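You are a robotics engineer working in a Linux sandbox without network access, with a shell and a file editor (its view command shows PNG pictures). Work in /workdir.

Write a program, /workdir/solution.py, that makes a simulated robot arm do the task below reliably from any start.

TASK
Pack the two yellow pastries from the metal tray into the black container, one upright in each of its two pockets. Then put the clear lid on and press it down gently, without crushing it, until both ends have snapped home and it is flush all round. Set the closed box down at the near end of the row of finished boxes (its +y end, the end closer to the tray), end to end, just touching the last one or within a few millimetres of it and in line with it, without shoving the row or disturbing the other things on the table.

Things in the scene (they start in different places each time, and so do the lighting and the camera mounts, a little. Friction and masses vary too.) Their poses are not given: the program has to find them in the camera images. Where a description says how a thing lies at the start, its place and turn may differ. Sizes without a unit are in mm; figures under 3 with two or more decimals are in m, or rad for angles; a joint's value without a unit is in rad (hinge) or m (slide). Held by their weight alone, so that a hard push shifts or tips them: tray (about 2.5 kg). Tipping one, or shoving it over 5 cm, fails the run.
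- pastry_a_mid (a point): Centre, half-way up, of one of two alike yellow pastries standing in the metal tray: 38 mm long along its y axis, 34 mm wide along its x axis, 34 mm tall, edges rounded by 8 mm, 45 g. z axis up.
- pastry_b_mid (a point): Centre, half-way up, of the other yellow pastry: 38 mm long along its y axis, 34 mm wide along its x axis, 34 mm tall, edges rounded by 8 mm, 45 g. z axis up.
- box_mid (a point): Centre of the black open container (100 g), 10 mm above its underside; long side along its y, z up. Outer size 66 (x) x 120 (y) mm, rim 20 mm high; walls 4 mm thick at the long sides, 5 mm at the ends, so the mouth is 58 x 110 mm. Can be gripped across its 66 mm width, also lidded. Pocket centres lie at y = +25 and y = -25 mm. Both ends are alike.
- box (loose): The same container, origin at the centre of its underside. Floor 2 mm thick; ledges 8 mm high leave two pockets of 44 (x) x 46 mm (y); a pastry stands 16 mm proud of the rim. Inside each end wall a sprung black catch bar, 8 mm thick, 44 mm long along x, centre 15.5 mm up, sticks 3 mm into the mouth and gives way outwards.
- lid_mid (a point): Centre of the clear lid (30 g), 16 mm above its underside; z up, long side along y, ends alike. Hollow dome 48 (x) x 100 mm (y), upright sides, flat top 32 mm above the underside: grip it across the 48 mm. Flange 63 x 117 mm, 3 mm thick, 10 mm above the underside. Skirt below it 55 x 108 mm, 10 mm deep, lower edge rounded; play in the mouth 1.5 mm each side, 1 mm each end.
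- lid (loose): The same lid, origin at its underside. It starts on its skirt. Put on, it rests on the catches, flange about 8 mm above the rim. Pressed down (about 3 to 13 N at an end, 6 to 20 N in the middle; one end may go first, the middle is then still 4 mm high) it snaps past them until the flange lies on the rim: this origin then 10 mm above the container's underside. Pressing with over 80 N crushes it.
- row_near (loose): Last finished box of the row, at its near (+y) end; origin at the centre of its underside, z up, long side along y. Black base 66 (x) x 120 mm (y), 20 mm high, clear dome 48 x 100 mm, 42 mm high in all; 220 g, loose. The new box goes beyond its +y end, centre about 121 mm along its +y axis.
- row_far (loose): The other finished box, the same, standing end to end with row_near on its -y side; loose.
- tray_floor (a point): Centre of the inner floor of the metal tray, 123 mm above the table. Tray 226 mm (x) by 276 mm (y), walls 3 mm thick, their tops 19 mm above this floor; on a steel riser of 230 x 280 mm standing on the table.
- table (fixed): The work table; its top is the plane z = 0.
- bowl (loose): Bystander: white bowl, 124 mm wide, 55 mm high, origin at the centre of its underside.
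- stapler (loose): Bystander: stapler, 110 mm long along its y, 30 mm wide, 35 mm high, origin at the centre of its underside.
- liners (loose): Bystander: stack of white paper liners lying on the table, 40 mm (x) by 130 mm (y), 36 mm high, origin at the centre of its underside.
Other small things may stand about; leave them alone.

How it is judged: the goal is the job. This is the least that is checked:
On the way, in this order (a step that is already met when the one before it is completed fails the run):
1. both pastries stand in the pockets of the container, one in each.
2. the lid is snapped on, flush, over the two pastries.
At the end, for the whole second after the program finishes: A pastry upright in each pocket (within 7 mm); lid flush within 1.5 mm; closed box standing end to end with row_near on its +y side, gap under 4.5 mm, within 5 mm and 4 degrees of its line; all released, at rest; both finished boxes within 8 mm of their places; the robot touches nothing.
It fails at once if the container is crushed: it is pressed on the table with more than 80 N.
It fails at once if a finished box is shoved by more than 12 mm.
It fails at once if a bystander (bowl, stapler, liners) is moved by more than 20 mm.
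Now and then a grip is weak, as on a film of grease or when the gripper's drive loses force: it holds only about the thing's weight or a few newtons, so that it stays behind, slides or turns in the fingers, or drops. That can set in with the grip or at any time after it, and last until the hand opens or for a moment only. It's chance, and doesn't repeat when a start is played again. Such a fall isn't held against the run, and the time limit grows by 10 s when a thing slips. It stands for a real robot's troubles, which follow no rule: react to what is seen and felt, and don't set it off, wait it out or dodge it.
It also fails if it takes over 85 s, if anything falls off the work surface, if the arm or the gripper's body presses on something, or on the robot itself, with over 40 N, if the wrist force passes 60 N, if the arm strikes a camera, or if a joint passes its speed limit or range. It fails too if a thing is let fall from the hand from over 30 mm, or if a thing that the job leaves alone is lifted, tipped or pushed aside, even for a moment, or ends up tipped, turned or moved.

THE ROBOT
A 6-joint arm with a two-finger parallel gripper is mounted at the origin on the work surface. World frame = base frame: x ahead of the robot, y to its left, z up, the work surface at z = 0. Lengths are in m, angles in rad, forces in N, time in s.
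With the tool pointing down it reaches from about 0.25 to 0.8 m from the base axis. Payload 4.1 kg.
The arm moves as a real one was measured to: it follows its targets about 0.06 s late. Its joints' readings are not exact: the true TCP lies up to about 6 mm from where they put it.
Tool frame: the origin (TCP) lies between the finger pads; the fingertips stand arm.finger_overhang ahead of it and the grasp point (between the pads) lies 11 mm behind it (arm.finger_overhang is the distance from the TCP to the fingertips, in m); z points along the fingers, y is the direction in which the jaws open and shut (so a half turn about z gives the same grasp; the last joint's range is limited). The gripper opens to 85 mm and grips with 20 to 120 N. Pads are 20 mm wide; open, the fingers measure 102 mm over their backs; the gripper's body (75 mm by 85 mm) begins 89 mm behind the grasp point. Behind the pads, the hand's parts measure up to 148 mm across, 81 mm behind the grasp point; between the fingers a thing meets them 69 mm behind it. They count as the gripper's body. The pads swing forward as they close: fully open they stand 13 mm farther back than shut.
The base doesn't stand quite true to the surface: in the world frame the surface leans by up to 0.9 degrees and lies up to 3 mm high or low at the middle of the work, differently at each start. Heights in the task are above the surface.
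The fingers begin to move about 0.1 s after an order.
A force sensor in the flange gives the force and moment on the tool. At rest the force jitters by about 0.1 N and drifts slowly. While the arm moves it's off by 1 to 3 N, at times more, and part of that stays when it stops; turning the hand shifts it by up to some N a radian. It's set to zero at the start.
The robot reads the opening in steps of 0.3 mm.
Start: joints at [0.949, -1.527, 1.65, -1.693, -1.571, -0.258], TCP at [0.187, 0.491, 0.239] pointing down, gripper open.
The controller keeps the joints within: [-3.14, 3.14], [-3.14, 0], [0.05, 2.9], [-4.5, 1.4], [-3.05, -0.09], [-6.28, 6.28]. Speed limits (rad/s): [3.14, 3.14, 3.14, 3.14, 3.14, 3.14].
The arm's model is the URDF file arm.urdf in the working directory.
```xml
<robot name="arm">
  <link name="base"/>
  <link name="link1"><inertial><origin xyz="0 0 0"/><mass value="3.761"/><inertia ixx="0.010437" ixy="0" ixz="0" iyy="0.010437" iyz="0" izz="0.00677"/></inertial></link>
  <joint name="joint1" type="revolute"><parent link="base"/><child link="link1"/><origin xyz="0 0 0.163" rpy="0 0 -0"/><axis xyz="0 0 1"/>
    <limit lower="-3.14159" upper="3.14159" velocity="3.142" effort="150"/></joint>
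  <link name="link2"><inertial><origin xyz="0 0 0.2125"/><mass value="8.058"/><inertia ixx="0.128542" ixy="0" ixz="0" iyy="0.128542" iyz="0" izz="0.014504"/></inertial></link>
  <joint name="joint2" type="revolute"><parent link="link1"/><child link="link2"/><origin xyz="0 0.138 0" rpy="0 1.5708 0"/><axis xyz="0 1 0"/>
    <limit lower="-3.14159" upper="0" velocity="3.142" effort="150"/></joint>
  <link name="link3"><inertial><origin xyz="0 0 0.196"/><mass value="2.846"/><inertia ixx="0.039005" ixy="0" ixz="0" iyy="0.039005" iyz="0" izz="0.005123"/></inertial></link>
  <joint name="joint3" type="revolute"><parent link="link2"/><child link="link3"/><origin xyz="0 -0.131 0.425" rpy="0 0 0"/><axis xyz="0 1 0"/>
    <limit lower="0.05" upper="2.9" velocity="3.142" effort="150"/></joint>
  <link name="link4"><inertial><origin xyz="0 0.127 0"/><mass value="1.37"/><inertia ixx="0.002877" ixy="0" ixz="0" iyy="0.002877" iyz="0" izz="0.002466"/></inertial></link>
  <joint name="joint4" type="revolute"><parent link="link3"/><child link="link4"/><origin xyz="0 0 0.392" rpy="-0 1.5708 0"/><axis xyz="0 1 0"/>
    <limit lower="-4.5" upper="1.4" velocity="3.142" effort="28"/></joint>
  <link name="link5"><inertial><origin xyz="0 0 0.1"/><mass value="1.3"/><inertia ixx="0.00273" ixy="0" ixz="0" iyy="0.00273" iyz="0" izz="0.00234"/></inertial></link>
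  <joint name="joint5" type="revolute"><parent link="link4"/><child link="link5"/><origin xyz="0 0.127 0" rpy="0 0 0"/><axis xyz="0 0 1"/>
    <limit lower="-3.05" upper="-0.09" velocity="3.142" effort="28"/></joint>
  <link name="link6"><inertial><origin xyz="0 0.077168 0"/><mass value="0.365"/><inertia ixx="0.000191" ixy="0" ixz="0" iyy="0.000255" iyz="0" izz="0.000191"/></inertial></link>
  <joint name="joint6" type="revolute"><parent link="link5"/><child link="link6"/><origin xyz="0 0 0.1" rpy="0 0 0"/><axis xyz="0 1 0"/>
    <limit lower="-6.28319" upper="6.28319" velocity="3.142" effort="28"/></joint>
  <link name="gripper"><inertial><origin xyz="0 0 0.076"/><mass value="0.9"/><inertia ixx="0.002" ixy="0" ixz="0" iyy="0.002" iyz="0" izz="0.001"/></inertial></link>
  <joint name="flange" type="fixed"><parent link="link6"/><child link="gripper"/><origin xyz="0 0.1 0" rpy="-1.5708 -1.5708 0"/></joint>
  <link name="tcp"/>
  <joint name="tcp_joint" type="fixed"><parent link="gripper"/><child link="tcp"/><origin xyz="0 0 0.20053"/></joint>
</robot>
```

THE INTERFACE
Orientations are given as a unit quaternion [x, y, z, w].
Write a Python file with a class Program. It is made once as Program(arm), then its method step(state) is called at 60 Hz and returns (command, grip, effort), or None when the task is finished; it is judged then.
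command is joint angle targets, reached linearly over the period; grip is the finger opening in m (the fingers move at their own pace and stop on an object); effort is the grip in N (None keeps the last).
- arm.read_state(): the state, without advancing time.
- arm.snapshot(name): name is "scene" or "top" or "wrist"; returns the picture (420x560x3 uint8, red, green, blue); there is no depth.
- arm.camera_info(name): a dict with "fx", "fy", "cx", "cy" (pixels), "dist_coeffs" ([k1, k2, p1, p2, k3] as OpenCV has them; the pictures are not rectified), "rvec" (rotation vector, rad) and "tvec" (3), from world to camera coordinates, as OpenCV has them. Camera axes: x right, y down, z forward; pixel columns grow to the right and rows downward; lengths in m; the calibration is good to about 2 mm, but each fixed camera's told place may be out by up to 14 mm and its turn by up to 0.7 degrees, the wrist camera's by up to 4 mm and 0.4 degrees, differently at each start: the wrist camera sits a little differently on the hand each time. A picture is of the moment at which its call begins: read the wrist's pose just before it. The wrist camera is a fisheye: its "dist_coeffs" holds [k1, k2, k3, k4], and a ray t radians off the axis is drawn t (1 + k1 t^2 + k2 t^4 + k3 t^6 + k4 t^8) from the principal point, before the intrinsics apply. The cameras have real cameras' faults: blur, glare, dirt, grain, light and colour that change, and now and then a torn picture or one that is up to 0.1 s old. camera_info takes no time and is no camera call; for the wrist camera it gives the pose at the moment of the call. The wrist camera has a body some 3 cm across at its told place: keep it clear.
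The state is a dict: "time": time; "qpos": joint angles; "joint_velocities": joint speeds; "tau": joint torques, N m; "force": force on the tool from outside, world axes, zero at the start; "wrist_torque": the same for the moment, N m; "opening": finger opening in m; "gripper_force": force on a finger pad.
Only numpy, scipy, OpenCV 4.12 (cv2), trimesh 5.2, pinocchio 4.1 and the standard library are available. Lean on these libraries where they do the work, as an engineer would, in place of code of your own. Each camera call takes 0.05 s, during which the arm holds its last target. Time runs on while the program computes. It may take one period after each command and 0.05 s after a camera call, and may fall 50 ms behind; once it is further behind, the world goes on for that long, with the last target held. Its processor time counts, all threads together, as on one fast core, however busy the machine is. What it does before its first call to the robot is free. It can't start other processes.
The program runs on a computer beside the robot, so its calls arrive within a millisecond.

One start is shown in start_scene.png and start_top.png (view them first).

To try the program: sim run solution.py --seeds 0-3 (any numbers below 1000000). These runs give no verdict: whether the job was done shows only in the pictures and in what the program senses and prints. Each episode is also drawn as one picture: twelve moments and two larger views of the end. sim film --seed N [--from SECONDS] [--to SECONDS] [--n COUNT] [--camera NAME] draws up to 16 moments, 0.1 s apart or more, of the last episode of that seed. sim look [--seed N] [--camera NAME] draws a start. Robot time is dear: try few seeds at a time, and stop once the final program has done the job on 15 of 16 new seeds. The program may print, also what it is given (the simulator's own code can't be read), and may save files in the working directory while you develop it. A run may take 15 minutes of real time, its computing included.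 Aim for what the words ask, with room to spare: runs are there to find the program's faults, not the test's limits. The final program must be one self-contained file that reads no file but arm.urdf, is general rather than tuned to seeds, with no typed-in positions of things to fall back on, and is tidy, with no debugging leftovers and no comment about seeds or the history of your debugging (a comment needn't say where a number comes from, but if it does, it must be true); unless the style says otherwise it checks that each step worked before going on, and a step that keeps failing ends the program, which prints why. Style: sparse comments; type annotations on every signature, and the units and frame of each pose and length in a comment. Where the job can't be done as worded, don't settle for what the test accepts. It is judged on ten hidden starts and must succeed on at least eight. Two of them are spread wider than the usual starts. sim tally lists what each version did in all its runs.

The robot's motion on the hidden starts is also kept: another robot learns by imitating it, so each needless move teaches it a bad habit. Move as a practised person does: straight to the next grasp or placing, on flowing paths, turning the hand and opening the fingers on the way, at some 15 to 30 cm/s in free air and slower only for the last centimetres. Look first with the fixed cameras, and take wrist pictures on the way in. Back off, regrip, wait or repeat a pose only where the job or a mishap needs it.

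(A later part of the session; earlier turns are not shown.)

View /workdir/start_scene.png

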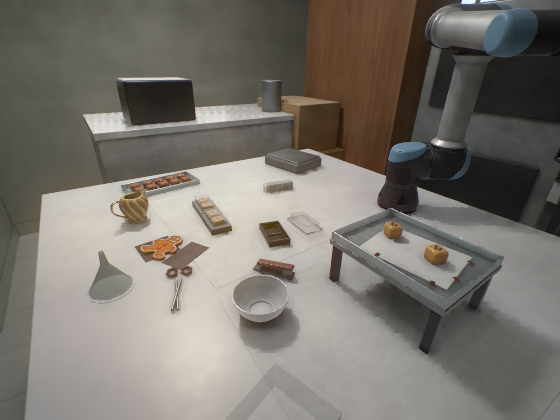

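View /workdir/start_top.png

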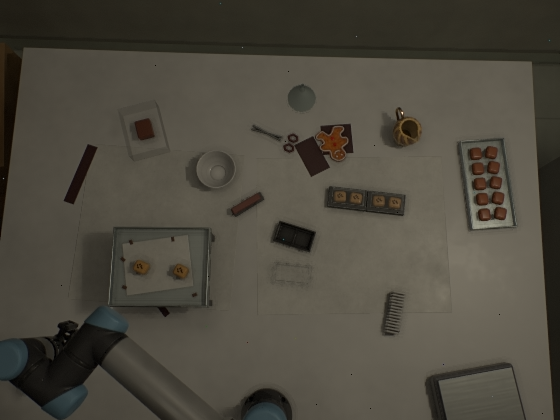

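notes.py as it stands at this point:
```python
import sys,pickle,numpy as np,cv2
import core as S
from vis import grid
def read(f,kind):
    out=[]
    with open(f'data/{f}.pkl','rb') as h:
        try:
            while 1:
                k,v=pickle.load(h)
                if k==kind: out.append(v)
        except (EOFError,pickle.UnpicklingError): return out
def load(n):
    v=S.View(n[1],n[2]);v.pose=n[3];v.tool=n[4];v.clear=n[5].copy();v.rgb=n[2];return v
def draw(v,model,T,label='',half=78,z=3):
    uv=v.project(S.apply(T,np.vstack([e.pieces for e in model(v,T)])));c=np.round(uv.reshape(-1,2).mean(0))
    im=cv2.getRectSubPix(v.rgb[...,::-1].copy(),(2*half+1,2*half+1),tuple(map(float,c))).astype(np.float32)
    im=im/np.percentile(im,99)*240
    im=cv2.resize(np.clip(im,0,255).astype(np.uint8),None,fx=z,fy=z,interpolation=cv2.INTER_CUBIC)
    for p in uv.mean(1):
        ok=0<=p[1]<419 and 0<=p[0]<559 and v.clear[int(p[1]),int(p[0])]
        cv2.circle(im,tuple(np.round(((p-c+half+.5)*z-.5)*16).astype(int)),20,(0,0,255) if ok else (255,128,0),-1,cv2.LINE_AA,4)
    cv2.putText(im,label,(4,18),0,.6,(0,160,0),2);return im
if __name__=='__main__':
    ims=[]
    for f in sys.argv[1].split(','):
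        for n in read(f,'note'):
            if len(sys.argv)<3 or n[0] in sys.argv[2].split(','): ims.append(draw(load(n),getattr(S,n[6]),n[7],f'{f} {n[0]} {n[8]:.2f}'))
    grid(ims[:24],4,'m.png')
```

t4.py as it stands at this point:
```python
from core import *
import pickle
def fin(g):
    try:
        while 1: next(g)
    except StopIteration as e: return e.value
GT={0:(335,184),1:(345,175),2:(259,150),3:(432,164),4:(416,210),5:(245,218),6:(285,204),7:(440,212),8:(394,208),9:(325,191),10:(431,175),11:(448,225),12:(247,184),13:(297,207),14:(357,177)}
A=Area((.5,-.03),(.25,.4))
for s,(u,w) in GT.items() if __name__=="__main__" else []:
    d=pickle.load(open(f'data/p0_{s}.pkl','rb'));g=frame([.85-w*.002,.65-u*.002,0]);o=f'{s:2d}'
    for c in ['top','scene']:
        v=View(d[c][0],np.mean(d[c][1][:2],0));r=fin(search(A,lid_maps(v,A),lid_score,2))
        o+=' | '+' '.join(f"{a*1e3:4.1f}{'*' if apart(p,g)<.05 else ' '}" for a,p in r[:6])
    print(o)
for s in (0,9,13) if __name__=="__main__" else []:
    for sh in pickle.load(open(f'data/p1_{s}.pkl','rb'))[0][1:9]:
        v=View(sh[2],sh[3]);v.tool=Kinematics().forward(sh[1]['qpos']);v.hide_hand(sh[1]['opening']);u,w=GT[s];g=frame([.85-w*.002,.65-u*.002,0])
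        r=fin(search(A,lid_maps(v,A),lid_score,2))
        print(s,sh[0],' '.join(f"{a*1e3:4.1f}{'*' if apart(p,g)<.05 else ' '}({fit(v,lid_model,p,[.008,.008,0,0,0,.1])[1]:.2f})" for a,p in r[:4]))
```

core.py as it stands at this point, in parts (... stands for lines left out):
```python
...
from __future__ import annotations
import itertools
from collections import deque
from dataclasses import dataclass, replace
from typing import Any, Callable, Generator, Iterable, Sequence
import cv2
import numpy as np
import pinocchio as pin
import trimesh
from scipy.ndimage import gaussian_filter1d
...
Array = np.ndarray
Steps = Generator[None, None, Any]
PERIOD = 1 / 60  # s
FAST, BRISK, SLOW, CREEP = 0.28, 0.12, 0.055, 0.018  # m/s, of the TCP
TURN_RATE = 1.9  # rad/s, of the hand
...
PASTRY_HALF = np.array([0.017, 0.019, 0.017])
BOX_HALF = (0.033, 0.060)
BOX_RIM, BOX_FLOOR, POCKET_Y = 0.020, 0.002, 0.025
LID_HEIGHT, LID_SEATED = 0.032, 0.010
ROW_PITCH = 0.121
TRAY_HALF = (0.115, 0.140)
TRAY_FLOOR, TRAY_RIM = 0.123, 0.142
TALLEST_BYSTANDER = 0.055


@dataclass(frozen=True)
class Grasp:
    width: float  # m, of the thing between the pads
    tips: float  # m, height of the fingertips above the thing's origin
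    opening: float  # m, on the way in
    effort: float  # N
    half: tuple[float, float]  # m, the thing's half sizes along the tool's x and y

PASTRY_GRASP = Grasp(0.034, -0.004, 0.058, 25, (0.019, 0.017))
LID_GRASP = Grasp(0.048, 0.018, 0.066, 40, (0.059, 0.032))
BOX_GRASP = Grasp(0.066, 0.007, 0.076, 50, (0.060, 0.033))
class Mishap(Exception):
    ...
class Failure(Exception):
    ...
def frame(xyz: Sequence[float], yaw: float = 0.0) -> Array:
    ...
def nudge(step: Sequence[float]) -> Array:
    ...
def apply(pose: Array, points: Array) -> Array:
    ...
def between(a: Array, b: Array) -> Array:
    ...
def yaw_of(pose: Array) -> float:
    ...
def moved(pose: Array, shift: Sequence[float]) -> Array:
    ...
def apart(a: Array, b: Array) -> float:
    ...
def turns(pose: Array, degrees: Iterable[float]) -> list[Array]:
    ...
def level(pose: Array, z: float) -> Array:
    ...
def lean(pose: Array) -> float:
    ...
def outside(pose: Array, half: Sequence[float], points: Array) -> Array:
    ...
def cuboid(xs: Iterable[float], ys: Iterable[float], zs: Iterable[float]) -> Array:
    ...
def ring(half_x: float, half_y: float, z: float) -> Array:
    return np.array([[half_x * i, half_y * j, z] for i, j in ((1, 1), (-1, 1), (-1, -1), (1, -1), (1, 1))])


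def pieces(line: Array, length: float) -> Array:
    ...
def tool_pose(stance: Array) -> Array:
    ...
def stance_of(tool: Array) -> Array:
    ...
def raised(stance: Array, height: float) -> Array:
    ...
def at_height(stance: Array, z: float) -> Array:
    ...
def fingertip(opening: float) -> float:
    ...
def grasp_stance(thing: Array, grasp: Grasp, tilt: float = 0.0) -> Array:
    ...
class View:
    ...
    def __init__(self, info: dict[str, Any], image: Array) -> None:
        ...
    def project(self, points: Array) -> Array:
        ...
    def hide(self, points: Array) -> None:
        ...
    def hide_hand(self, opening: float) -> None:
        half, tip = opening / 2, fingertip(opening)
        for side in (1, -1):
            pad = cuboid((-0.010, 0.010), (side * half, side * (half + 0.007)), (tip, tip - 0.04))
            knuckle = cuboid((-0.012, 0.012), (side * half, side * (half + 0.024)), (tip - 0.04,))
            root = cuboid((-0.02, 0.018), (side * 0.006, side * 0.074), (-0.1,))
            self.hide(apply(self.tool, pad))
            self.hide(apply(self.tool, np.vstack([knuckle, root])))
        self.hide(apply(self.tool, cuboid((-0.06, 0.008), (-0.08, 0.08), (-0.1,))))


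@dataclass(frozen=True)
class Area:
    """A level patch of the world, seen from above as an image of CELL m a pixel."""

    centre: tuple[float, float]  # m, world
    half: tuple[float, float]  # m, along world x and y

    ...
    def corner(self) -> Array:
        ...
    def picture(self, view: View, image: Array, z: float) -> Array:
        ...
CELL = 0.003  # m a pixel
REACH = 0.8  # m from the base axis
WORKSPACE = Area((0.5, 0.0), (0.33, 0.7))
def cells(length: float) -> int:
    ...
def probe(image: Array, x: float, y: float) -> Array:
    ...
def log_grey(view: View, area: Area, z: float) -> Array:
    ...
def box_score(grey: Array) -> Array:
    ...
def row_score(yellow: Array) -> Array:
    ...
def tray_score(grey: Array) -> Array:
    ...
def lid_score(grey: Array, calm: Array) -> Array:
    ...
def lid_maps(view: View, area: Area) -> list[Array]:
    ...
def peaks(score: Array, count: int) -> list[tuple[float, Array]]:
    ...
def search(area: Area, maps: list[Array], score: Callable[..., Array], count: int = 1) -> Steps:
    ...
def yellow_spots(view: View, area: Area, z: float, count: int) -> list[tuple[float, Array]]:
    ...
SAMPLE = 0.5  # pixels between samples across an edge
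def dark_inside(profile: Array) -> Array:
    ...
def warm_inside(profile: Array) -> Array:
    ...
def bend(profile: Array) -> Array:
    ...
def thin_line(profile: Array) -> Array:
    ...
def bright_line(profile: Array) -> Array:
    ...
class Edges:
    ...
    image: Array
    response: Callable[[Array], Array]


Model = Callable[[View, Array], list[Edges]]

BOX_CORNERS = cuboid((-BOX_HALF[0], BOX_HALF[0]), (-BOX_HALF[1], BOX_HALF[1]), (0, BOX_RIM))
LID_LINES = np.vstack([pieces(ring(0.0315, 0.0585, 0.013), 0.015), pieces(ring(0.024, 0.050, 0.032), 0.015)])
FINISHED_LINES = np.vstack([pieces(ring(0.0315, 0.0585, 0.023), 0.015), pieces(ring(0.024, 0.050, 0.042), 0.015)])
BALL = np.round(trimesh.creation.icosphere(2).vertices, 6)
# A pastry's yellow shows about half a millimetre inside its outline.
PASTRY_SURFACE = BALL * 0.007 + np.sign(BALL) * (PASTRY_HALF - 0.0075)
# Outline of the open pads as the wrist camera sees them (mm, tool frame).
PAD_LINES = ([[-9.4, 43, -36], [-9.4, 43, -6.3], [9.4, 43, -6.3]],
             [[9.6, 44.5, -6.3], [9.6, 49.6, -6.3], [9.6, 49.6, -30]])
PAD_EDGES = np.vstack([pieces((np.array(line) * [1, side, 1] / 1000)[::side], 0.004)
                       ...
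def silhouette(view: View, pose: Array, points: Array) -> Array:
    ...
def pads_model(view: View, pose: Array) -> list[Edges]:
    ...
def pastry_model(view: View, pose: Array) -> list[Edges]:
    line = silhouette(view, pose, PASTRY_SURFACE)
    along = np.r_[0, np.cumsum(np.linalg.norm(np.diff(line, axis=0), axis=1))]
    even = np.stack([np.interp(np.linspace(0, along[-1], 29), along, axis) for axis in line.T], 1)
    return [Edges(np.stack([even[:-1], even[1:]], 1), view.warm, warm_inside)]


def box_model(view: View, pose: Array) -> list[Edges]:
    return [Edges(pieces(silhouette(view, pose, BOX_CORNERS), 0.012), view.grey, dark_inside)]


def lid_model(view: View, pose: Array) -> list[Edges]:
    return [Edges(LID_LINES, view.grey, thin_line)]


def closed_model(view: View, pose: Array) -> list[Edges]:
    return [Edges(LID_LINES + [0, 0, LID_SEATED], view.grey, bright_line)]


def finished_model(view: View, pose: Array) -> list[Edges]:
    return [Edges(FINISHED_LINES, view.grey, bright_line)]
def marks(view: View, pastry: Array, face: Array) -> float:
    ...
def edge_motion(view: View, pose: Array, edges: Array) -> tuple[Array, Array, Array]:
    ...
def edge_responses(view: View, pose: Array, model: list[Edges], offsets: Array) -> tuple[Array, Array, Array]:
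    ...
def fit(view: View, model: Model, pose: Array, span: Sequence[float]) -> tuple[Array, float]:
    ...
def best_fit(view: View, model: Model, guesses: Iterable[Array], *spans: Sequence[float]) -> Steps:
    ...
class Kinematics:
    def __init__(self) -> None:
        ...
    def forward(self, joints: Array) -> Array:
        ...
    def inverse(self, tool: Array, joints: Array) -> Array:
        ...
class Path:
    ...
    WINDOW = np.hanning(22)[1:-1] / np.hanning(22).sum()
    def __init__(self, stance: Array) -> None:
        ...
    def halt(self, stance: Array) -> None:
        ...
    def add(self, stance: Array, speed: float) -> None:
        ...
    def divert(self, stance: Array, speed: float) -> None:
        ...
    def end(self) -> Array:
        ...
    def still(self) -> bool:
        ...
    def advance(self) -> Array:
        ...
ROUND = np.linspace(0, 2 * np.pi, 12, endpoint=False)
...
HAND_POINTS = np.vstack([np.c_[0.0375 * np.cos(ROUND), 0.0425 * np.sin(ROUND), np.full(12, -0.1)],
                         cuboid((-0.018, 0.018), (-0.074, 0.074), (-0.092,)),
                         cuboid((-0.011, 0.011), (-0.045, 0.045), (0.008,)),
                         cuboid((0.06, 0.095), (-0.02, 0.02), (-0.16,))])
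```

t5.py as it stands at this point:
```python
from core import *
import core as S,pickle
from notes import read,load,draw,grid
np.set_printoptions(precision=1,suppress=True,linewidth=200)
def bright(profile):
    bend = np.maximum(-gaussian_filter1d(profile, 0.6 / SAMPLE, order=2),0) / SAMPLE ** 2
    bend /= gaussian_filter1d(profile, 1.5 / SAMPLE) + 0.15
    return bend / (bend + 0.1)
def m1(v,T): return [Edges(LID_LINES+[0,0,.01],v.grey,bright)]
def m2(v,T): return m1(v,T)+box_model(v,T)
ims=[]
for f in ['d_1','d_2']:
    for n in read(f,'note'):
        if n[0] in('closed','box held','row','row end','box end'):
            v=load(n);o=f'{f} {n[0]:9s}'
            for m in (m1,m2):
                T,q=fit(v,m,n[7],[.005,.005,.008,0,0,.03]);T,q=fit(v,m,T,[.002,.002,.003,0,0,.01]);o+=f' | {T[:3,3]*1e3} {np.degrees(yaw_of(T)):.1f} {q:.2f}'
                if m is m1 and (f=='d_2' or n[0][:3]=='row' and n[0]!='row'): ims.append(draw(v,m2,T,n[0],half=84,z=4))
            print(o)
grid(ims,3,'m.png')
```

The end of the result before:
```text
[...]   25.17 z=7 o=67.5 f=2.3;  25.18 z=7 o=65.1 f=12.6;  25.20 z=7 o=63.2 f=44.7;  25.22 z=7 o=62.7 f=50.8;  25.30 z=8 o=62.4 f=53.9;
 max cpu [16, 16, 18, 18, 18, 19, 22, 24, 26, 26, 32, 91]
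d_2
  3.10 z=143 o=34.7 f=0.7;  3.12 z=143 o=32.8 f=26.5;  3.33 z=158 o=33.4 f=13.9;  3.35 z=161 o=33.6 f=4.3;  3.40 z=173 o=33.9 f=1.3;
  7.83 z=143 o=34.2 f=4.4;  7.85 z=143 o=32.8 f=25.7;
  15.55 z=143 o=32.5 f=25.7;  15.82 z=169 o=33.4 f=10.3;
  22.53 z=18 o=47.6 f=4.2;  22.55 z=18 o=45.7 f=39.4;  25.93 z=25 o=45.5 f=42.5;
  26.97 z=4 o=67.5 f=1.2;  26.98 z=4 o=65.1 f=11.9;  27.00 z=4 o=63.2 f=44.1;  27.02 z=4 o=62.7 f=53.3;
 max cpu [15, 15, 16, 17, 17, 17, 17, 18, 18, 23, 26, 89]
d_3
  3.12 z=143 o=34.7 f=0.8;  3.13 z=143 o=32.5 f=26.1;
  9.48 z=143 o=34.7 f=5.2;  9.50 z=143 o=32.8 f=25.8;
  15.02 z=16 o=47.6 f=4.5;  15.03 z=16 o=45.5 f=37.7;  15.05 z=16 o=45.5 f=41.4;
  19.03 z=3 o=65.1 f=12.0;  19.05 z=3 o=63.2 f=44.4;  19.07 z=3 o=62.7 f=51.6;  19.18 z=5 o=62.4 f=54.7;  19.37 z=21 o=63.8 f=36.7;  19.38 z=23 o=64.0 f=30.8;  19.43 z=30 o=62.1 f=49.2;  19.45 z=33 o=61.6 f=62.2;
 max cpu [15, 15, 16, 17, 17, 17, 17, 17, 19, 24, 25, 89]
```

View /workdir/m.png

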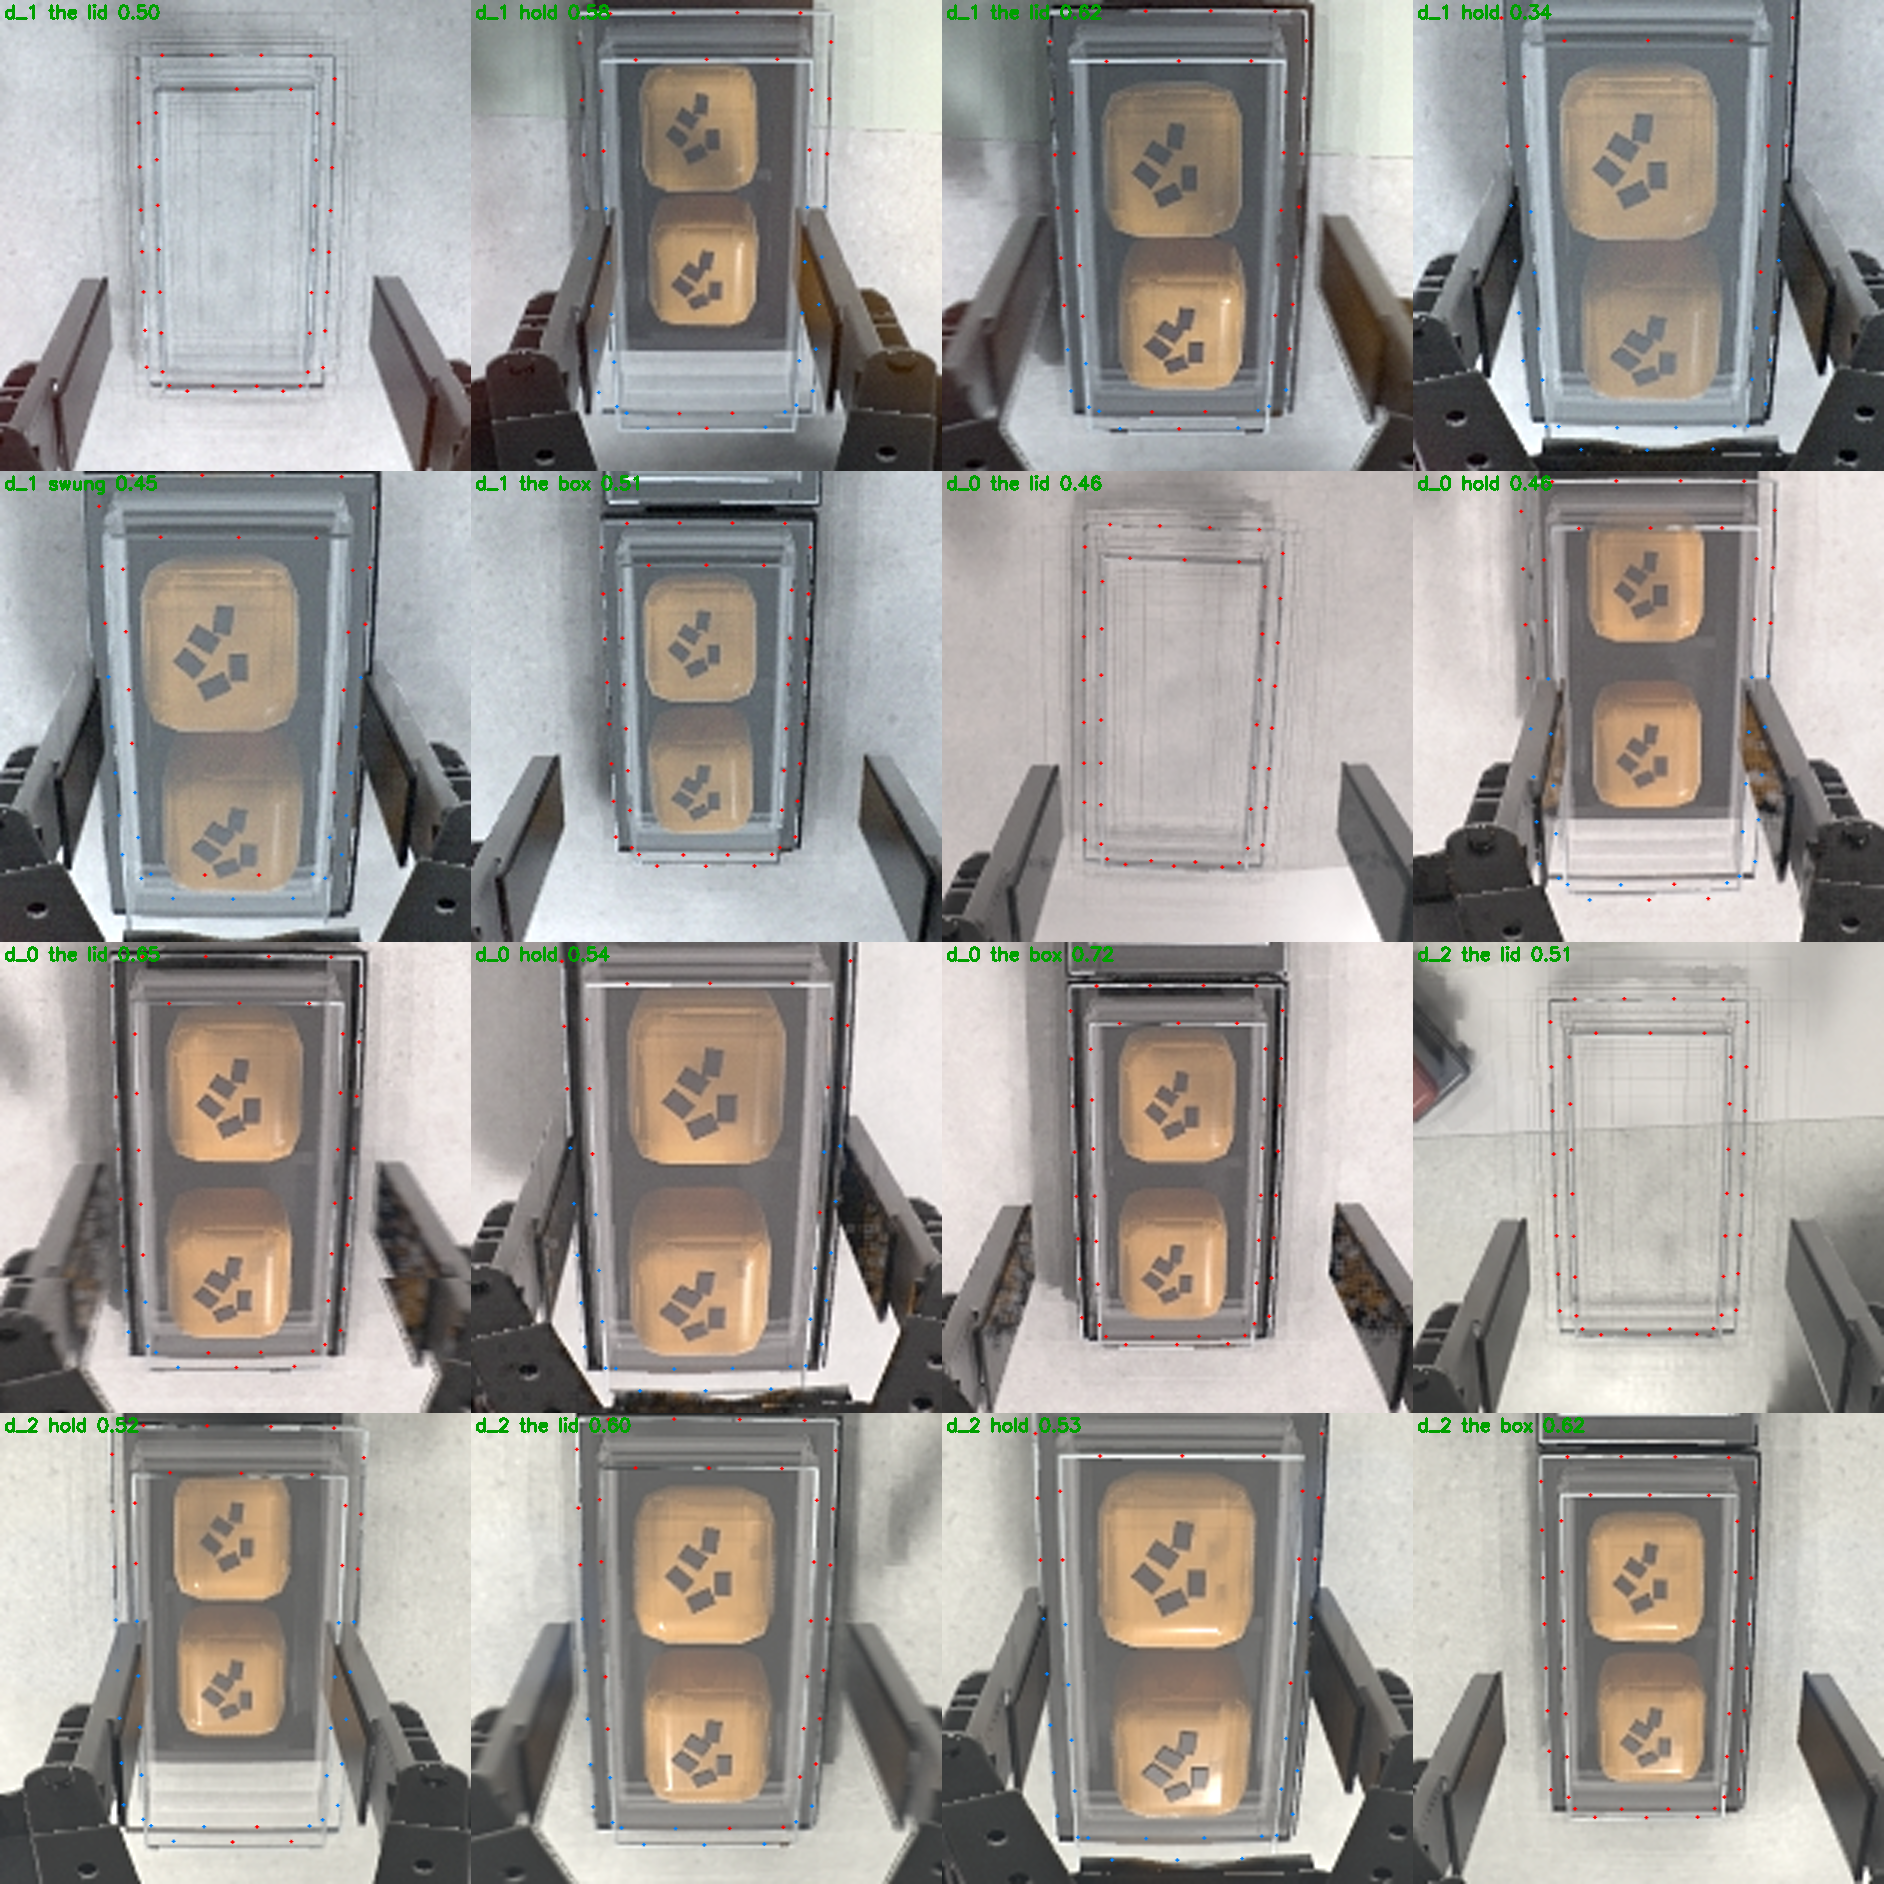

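```bash
cd /workdir; python3 - <<'E'
s=open('core.py').read()
a=s.index('            pad = cuboid((-0.010');b=s.index('@dataclass(frozen=True)\nclass Area')
s=s[:a]+'''            pad = cuboid((-0.010, 0.010), (side * half, side * (half + 0.007)), (tip, tip - 0.036))
            knuckle = cuboid((-0.010, 0.014), (side * (half + 0.002), side * (half + 0.022)), (tip - 0.045,))
            root = cuboid((0.0, 0.018), (side * 0.006, side * 0.074), (-0.105,))
            self.hide(apply(self.tool, pad))
            self.hide(apply(self.tool, np.vstack([knuckle, root])))
        self.hide(apply(self.tool, cuboid((-0.06, 0.006), (-0.08, -0.03, 0.03, 0.08), (-0.1,))))


'''+s[b:]
a=s.index('def box_model');b=s.index('def lid_model')
s=s[:a]+'''def rim_model(view: View, pose: Array) -> list[Edges]:
    """The rim's outer edge only: from above, the glossy sides mirror the table."""
    return [Edges(RIM_OUTSIDE, view.grey, dark_inside)]


def box_model(view: View, pose: Array) -> list[Edges]:
    return [Edges(np.vstack([RIM_OUTSIDE, RIM_INSIDE]), view.grey, dark_inside)]


'''+s[b:]
s=s.replace('LID_LINES = np','''RIM_OUTSIDE = pieces(ring(*BOX_HALF, BOX_RIM), 0.010)
RIM_INSIDE = pieces(ring(0.029, 0.055, BOX_RIM), 0.020)
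LID_LINES = np''',1)
open('core.py','w').write(s)
E
cat > t10.py <<'E'
from core import *
import core as S
from notes import read,load,grid
from t4 import fin
np.set_printoptions(precision=1,suppress=True,linewidth=200)
def reload(n,L):
    v=load(n);i=int(np.argmin([np.abs(K.forward(l[0]['qpos'])-v.tool).sum() for l in L]));v.clear=View(n[1],n[2]).clear;v.hide_hand(L[i][0]['opening']);return v
K=Kinematics()
if __name__=='__main__':
  ims=[]
  for f in ['d_0','d_1','d_2','d_3']:
    L=read(f,'log');N=read(f,'note')
    for n in N:
        if n[0] in('the container','box lid'):
            v=load(n);o=f'{f} {n[0]:14s}'
            for m in (rim_model,box_model):
                T,q=fin(best_fit(v,m,[n[9]],[.02,.02,0,0,0,.16],[.004,.004,.012,0,0,.03]));o+=f' | {T[:3,3]*1e3} {np.degrees(yaw_of(T)):.1f} {q:.2f}'
            print(o)
        if f=='d_0' and (n[0] in('hold','the lid') or n is N[4] or n is N[1]):
            v=reload(n,L);im=(255*(v.rgb[150:380,130:440,::-1]/255)**.6).astype(np.uint8);im[v.clear[150:380,130:440]==0,1]//=2;ims.append(cv2.resize(im,None,fx=2,fy=2))
  grid(ims,3,'m.png')
  V=[]
  for f in ['d_0','d_1','d_2','d_3']:
    N=read(f,'note');z=[n for n in N if n[0]=='the box'][0][7][2,3]-.002*(f=='d_1')
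    V+=[(load(n),level(n[7],z)) for n in N if n[0]=='the row']
  for v,T in V:
    T=fit(v,finished_model,T,[.003,.003,0,0,0,.02])[0];offs=np.arange(-6,6.1,.25);S.SAMPLE=.25
    for name,hx,hy,z in (('flange',.0315,.0585,.023),('dome',.024,.05,.042)):
        R=ring(hx,hy,z);o=[]
        for k in range(4):
            r,_,m=edge_responses(v,T,[Edges(pieces(R[k:k+2],.015),v.grey,bright_line)],offs);r=r.mean(0)[14:-14];o.append(offs[14:-14][r.argmax()]/np.abs(m[0,:2]).max()*1e3)
        print(name,np.array(o),end=' ')
    print();S.SAMPLE=.5
E
python3 t10.py
```

View /workdir/m.png

```text
d_0 the container  | [ 405.1 -238.9   -0.3] -23.1 0.11 | [ 404.9 -239.    -0.2] -22.9 0.07
d_0 the container  | [ 442.  -217.5   -1.8] -22.9 0.26 | [ 439.3 -223.7   -1.8] -23.0 0.15
d_0 the container  | [ 440.3 -222.1   -2. ] -23.0 0.22 | [ 436.8 -219.    -2.1] -17.0 0.14
d_0 the container  | [ 431.6 -240.8   -2.4] -21.2 0.21 | [ 439.  -220.9   -1.7] -20.9 0.13
d_0 the container  | [ 430.1 -241.7   -2.7] -21.0 0.21 | [ 430.2 -241.6   -2.5] -21.0 0.15
d_0 box lid        | [ 435.8 -230.5   -3.7] -21.6 0.27 | [ 435.4 -229.5  -10.8] -21.5 0.21
d_1 the container  | [471.5 141.    2.5] -1.1 0.12 | [471.4 140.9   2.8] -1.0 0.08
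d_1 the container  | [473.9 142.1  -2.8] -0.4 0.08 | [473.8 142.2  -3.5] -0.3 0.07
d_1 the container  | [472.4 146.6  -4.3] -1.5 0.08 | [470.7 144.9  -2.6] 0.2 0.06
d_1 the container  | [498.7 151.1  -3.2] -0.7 0.25 | [498.6 151.3  -4.1] -0.7 0.21
d_1 the container  | [498.8 154.7  -4.9] -0.3 0.26 | [471.7 154.3  -1.6] -0.7 0.12
d_1 the container  | [497.6 151.3  -4.6] 1.1 0.25 | [497.7 151.2  -4.8] 1.0 0.18
d_1 the container  | [498.2 120.8  -3.5] 0.9 0.23 | [498.2 120.6  -3.2] 0.9 0.16
d_1 box lid        | [498.3 136.2  -4.3] 0.3 0.27 | [498.2 136.2  -4.4] 0.4 0.22
d_1 box lid        | [498.5 133.7  -0.3] 0.1 0.30 | [484.2 134.   -2.5] -0.4 0.34
d_2 the container  | [ 566.3 -119.6    0.4] 18.9 0.08 | [ 565.7 -117.1    1.3] 18.4 0.06
d_2 the container  | [ 554.8 -103.5   -4.7] 19.1 0.22 | [ 560.4 -101.7   -4.7] 18.0 0.14
d_2 the container  | [ 555.3 -105.6   -4.7] 18.0 0.20 | [ 555.3 -105.9   -4.7] 18.7 0.14
d_2 the container  | [ 565.7 -136.    -4.8] 19.3 0.21 | [ 565.6 -136.1   -3. ] 19.3 0.13
d_2 box lid        | [ 572.  -114.3   -4. ] 18.7 0.39 | [ 572.  -114.3   -3.9] 18.6 0.30
d_2 box lid        | [ 560.1 -120.1   -4.5] 19.1 0.26 | [ 560.1 -120.1   -4.6] 19.0 0.18
d_3 the container  | [527.5 -34.5  -0.3] 19.6 0.17 | [527.7 -34.4  -0.6] 19.3 0.14
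d_3 the container  | [504.9 -41.6  -8. ] 22.1 0.17 | [497.1 -23.2  -6.5] 21.0 0.15
d_3 the container  | [522.   -9.1 -13.6] 16.6 0.17 | [522.  -11.5 -16.2] 18.9 0.19
d_3 the container  | [508.2 -48.4  -6.3] 18.7 0.23 | [508.1 -48.5  -6. ] 18.6 0.16
d_3 box lid        | [515.4 -29.4  -7.8] 19.6 0.44 | [502.8 -34.   -6.3] 19.7 0.22
d_3 box lid        | [514.3 -31.1 -13.7] 19.6 0.46 | [514.3 -31.2 -13.2] 19.6 0.39
flange [-0.2 -1.7  1.1  0. ] dome [0.2 0.6 0.5 0.2] 
flange [ 0.4 -1.8  0.3  0. ] dome [0.8 0.6 0.  0.2] 
flange [-2.   0.   1.4  1.1] dome [-0.6  0.2 -1.1  1. ] 
flange [-0.5  0.  -2.3  1.1] dome [ 0.2  0.  -0.7  1.4] 
flange [ 0.  -1.   0.   0.2] dome [0.  1.3 2.3 0. ] 
flange [ 0.  -1.3  1.9  0. ] dome [0.2 1.2 1.5 0. ] 
flange [-0.2  0.2  2.   0.6] dome [0.2 0.  1.6 1.2] 
flange [ 0.   0.2  1.6 -1.8] dome [0.2 0.  1.3 1. ]
```

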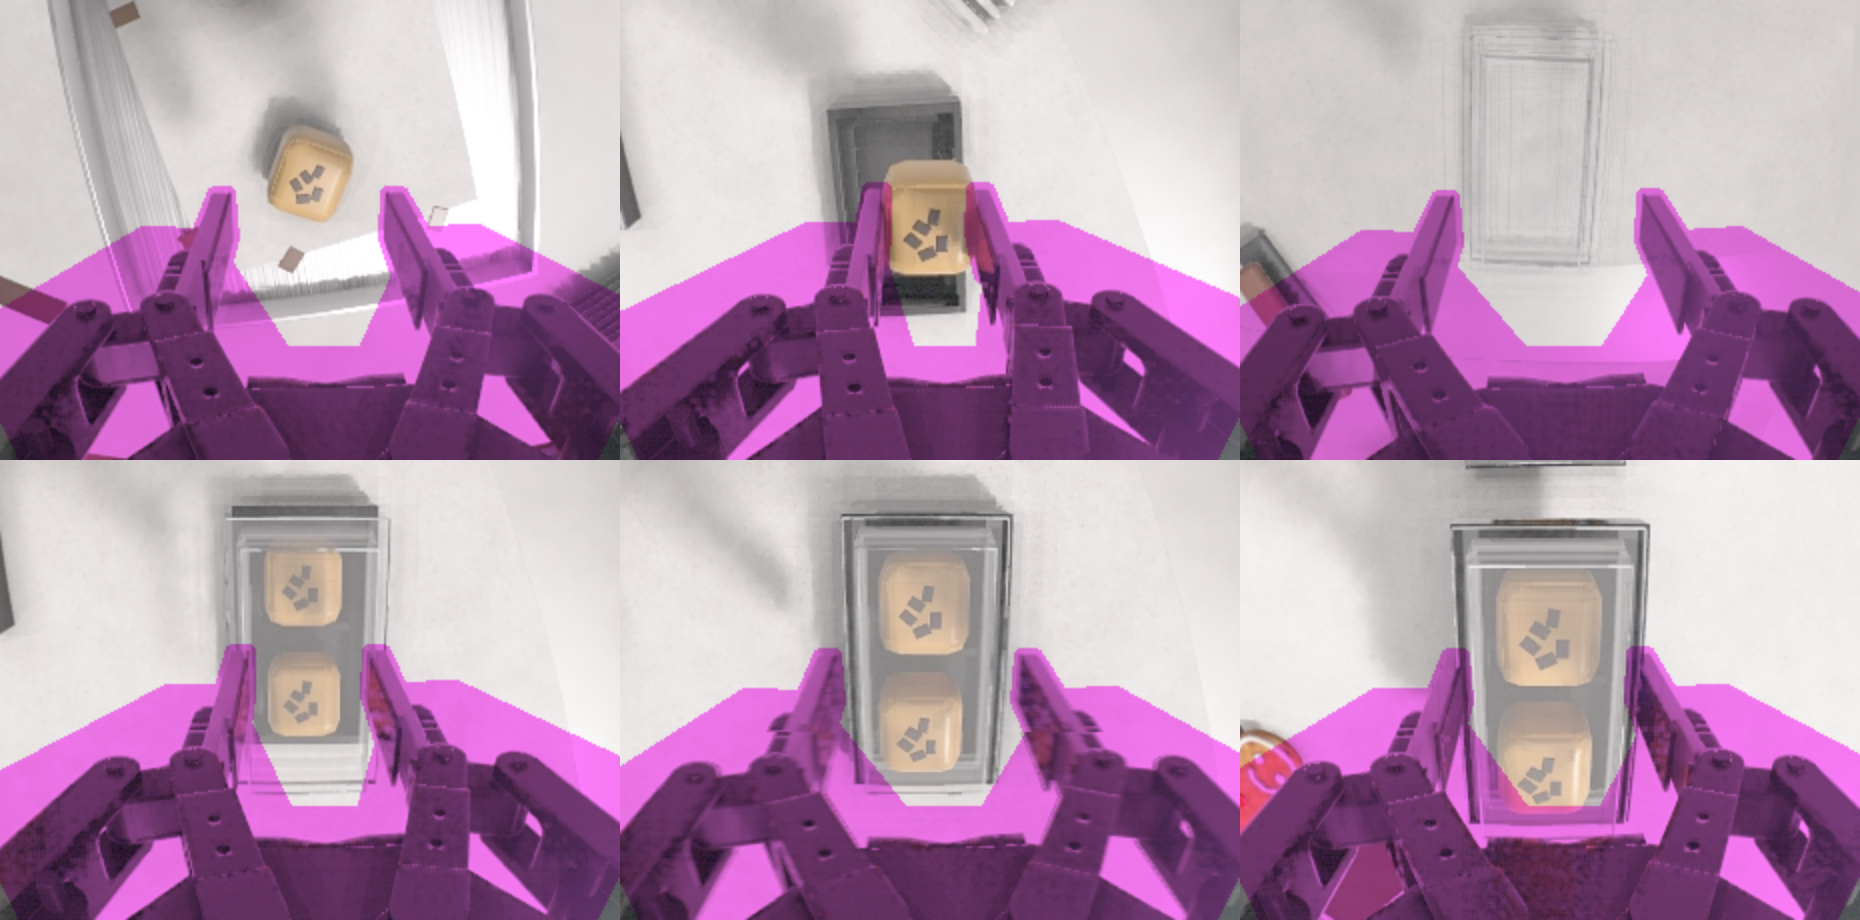

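```bash
cd /workdir; python3 - <<'E'
s=open('core.py').read()
s=s.replace("((1, 1), (-1, 1), (-1, -1), (1, -1), (1, 1))","((1, 1), (1, -1), (-1, -1), (-1, 1), (1, 1))")
s=s.replace("(tip, tip - 0.036))","(tip, tip - 0.066))").replace("cuboid((-0.010, 0.014), (side * (half + 0.002), side * (half + 0.022)), (tip - 0.045,))","cuboid((0.0, 0.018), (side * half, side * (half + 0.02)), (tip - 0.082,))")
s=s.replace("cuboid((0.0, 0.018), (side * 0.006, side * 0.074), (-0.105,))","cuboid((-0.01, 0.018), (side * 0.007, side * 0.06), (-0.12,))").replace("cuboid((-0.06, 0.006), (-0.08, -0.03, 0.03, 0.08), (-0.1,))","cuboid((-0.06, 0.001), (-0.1, -0.03, 0.03, 0.1), (-0.093,))")
s=s.replace("pieces(ring(0.024, 0.050, 0.042), 0.015)","pieces(ring(0.0234, 0.0494, 0.042), 0.015)")
s=s.replace("side * (half + 0.007)), (tip, tip - 0.066))","side * (half + 0.007)), (tip, tip - 0.066))")
open('core.py','w').write(s)
E
python3 t10.py; cat > t11.py <<'E'
from t10 import *
for f in ['d_0','d_1','d_2','d_3']:
    L=read(f,'log');N=read(f,'note')
    for n in N:
        if n[0] in('hold','the row','the box') or n[6]=='closed_model' and n[0]=='the lid':
            v=reload(n,L);m=getattr(S,n[6]);o=f'{f} {n[0]:8s} {n[6]:14s}'
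            ms=[m]+([lambda v,T:m(v,T)+rim_model(v,T)] if m is not lid_model else [])
            for mm in ms:
                T,q=fin(best_fit(v,mm,[n[9] if n[0]=='hold' else n[7]],[.003,.004,.011,0,0,.03],[.002,.002,.003,0,0,.01]));o+=f' | {T[:3,3]*1e3} {between(n[9],T)[:3,3]*1e3} {np.degrees(yaw_of(T)):.1f} {q:.2f}'
            print(o)
E
python3 t11.py
```

View /workdir/m.png

```text
d_0 the container  | [ 419.4 -229.7   -0.8] -22.2 0.60 | [ 419.5 -229.6   -0.9] -22.2 0.56
d_0 the container  | [ 419.9 -229.5   -2.1] -22.6 0.62 | [ 419.5 -229.4   -2.1] -22.3 0.50
d_0 the container  | [ 421.4 -223.7   -2.8] -21.9 0.65 | [ 419.  -229.5   -2.9] -21.8 0.56
d_0 the container  | [ 419.  -229.4   -2. ] -22.1 0.64 | [ 419.  -229.3   -2.1] -22.0 0.52
d_0 the container  | [ 419.4 -229.3   -1.3] -21.8 0.60 | [ 419.4 -229.2   -1.5] -21.8 0.57
d_0 box lid        | [ 424.1 -231.2   -1.4] -22.1 0.49 | [ 419.6 -229.3   -1.7] -22.4 0.39
d_1 the container  | [482.1 131.7  -2.3] -0.1 0.60 | [482.  131.7  -2.3] -0.1 0.52
d_1 the container  | [482.  131.7  -2.2] -0.0 0.61 | [482.  131.8  -2.2] -0.2 0.52
d_1 the container  | [481.9 131.4  -1.6] 0.1 0.60 | [481.9 131.5  -1.6] 0.0 0.52
d_1 the container  | [484.5 123.3  -3.2] -3.5 0.36 | [482.1 131.7  -2.8] -0.2 0.50
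d_1 the container  | [482.2 131.5  -1.9] -0.1 0.62 | [482.2 131.6  -2. ] -0.2 0.55
d_1 the container  | [482.1 131.3  -2.3] -0.2 0.60 | [482.  131.4  -2.4] -0.2 0.53
d_1 the container  | [482.3 131.   -1.9] -0.7 0.59 | [482.  131.3  -2.5] -0.4 0.51
d_1 box lid        | [475.2 131.6  -2. ] 0.3 0.49 | [483.2 131.8  -2.4] -1.2 0.39
d_1 box lid        | [489.8 131.4  -1.6] -0.4 0.37 | [490.3 130.9  -0.7] -0.9 0.36
d_2 the container  | [ 576.  -119.2   -4.5] 18.4 0.59 | [ 576.  -119.1   -4.5] 18.4 0.51
d_2 the container  | [ 572.  -120.4   -5.3] 18.8 0.46 | [ 575.8 -119.    -5.5] 18.6 0.40
d_2 the container  | [ 575.8 -118.9   -6.2] 18.4 0.62 | [ 575.8 -118.9   -6.3] 18.4 0.45
d_2 the container  | [ 575.8 -118.9   -5.3] 18.3 0.55 | [ 575.8 -118.9   -5.3] 18.4 0.45
d_2 box lid        | [ 579.8 -117.8   -4.3] 18.2 0.45 | [ 576.1 -119.    -4.3] 18.1 0.42
d_2 box lid        | [ 582.3 -117.    -4.8] 18.4 0.38 | [ 582.2 -117.    -4.9] 18.3 0.27
d_3 the container  | [519.  -33.9  -5.4] 19.8 0.67 | [519.  -33.9  -5.5] 19.9 0.57
d_3 the container  | [520.3 -29.2 -22.7] 18.6 0.60 | [518.6 -32.9  -6.7] 19.6 0.49
d_3 the container  | [518.8 -33.5  -6.2] 19.5 0.60 | [518.9 -33.4  -6.7] 19.5 0.58
d_3 the container  | [518.7 -33.4  -5.8] 19.6 0.55 | [518.7 -33.3  -6. ] 19.6 0.51
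d_3 box lid        | [523.2 -31.3  -5.5] 19.6 0.51 | [523.1 -31.3  -5.7] 19.5 0.37
d_3 box lid        | [525.5 -30.6  -5.3] 19.6 0.39 | [525.6 -30.6  -5.2] 19.6 0.27
flange [ 0.  -1.1 -0.2  0. ] dome [-0.2 -0.5 -0.4 -0.6] 
flange [ 0.  -0.8  1.8  0. ] dome [-0.2 -0.5 -0.4 -0.4] 
flange [-0.8  0.9 -0.2  0. ] dome [-0.6 -2.1 -0.6 -1.5] 
flange [-0.5  2.6 -0.7  0. ] dome [-0.8  1.2 -0.8 -0.8] 
flange [-0.8  0.3  1.7  2. ] dome [-0.6 -2.1 -0.6 -0.4] 
flange [-0.7 -1.6  1.8 -0.2] dome [-0.6 -1.2 -0.6 -0.6] 
flange [ 0.   1.7 -0.6  0. ] dome [-0.5 -1.3 -0.6 -0.6] 
flange [ 2.  -1.1 -0.7 -0.4] dome [-0.6 -1.  -0.4 -0.6] 
d_0 hold     lid_model      | [ 419.7 -229.3   42.8] [ 0.6  0.1 -4.8] -22.1 0.62
d_0 the lid  closed_model   | [ 419.1 -228.4   -2.4] [-0.4 -0.2 -4.4] -22.1 0.58 | [ 419.1 -228.5   -2.3] [-0.4 -0.2 -4.3] -22.1 0.37
d_0 hold     closed_model   | [ 629.3 -225.3   41.8] [ 0.5  0.  -0.9] -19.9 0.72 | [ 629.3 -225.4   41.9] [ 0.5 -0.1 -0.8] -20.0 0.43
d_0 the row  finished_model | [ 583.  -355.3   -3.7] [ 1.3 -1.8 -1.7] -18.7 0.64 | [ 583.3 -355.2   -3.2] [ 1.5 -1.7 -1.3] -18.7 0.49
d_0 the row  finished_model | [ 583.  -355.3   -3.8] [-0.1  0.4  2.1] -18.7 0.68 | [ 583.9 -353.5   -1.5] [0.1 2.4 4.4] -18.7 0.46
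d_0 the box  closed_model   | [ 622.4 -240.6   -3.6] [0.6 1.7 2.8] -18.8 0.67 | [ 622.1 -240.8   -0.8] [0.4 1.4 5.6] -18.9 0.47
d_1 hold     lid_model      | [482.9 131.3  45.1] [ 0.8  0.  -1.5] -0.5 0.53
d_1 the lid  closed_model   | [483.4 131.7  -1.1] [ 1.2 -1.6 -2.4] -0.4 0.58 | [482.8 131.2   3.5] [ 0.7 -2.1  2.2] -0.1 0.40
d_1 hold     closed_model   | [ 485.2 -242.9   32.9] [-1.  -0.4 -9.4] 9.9 0.34 | [ 486.7 -243.4   40.5] [ 0.4 -1.3 -1.8] 9.8 0.36
d_1 the row  finished_model | [ 515.6 -385.5   -4. ] [  4.  -10.2  -1.3] 7.3 0.49 | [ 516.  -387.6   -2.6] [  4.  -12.3   0.1] 7.3 0.40
d_1 the row  finished_model | [ 516.3 -388.8   -4.1] [ 0.2 -0.9  1.5] 7.5 0.68 | [ 516.7 -391.1   -3. ] [ 0.3 -3.2  2.6] 7.5 0.51
d_1 the box  closed_model   | [ 502.5 -266.6    0.1] [2.  3.3 6.1] 7.6 0.52 | [ 502.4 -266.7   -0.1] [1.9 3.3 5.8] 7.6 0.32
d_2 hold     lid_model      | [ 574.1 -118.3   35.9] [-1.3  1.2 -7.7] 18.3 0.46
d_2 the lid  closed_model   | [ 576.7 -117.7   -4.2] [ 1.1 -0.8 -2.9] 19.0 0.54 | [ 577.  -117.8   -2.5] [ 1.3 -1.  -1.3] 19.0 0.33
d_2 hold     closed_model   | [ 643.2 -214.    37.7] [ 1.   0.1 -1.7] -20.0 0.70 | [ 642.8 -214.1   39.6] [ 0.7 -0.2  0.3] -20.0 0.42
d_2 the row  finished_model | [ 596.3 -347.    -8.7] [ 2.3 -5.  -3.4] -19.1 0.52 | [ 596.6 -347.    -7.3] [ 2.5 -4.8 -2. ] -19.3 0.43
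d_2 the row  finished_model | [ 596.2 -347.    -8.3] [-0.3  0.6  2.8] -19.3 0.66 | [ 596.2 -347.    -8.1] [-0.2  0.6  3. ] -19.4 0.42
d_2 the box  closed_model   | [ 636.7 -232.8   -4.9] [-0.   1.4  5.5] -19.6 0.64 | [ 636.3 -233.    -2.8] [-0.3  1.1  7.5] -19.7 0.42
d_3 hold     lid_model      | [518.5 -33.5  42.5] [-0.2 -0.2 -0.4] 19.6 0.72
d_3 the lid  closed_model   | [519.9 -31.3  -4.7] [ 1.4 -0.6 -2.3] 19.5 0.62 | [520.  -31.5  -4.2] [ 1.5 -0.8 -1.9] 19.5 0.44
d_3 hold     closed_model   | [ 564.2 -146.9   34.6] [ 0.8 -0.2 -4.3] 24.9 0.64 | [ 563.9 -147.4   37.3] [ 0.4 -0.5 -1.7] 25.0 0.39
d_3 the row  finished_model | [ 628.6 -273.5   -6.1] [ 5.5 -6.1  0.2] 23.7 0.69 | [ 628.5 -273.4   -5.6] [ 5.5 -5.9  0.7] 23.7 0.47
d_3 the row  finished_model | [ 628.8 -273.4   -6.6] [0.2 0.3 0.9] 23.8 0.69 | [ 629.6 -276.    -3.6] [-0.  -2.4  4. ] 23.8 0.41
d_3 the box  closed_model   | [ 579.8 -162.1   -4.4] [0.2 1.9 3.6] 23.3 0.63 | [ 579.6 -162.1   -4.9] [0.1 2.  3. ] 23.3 0.44
```

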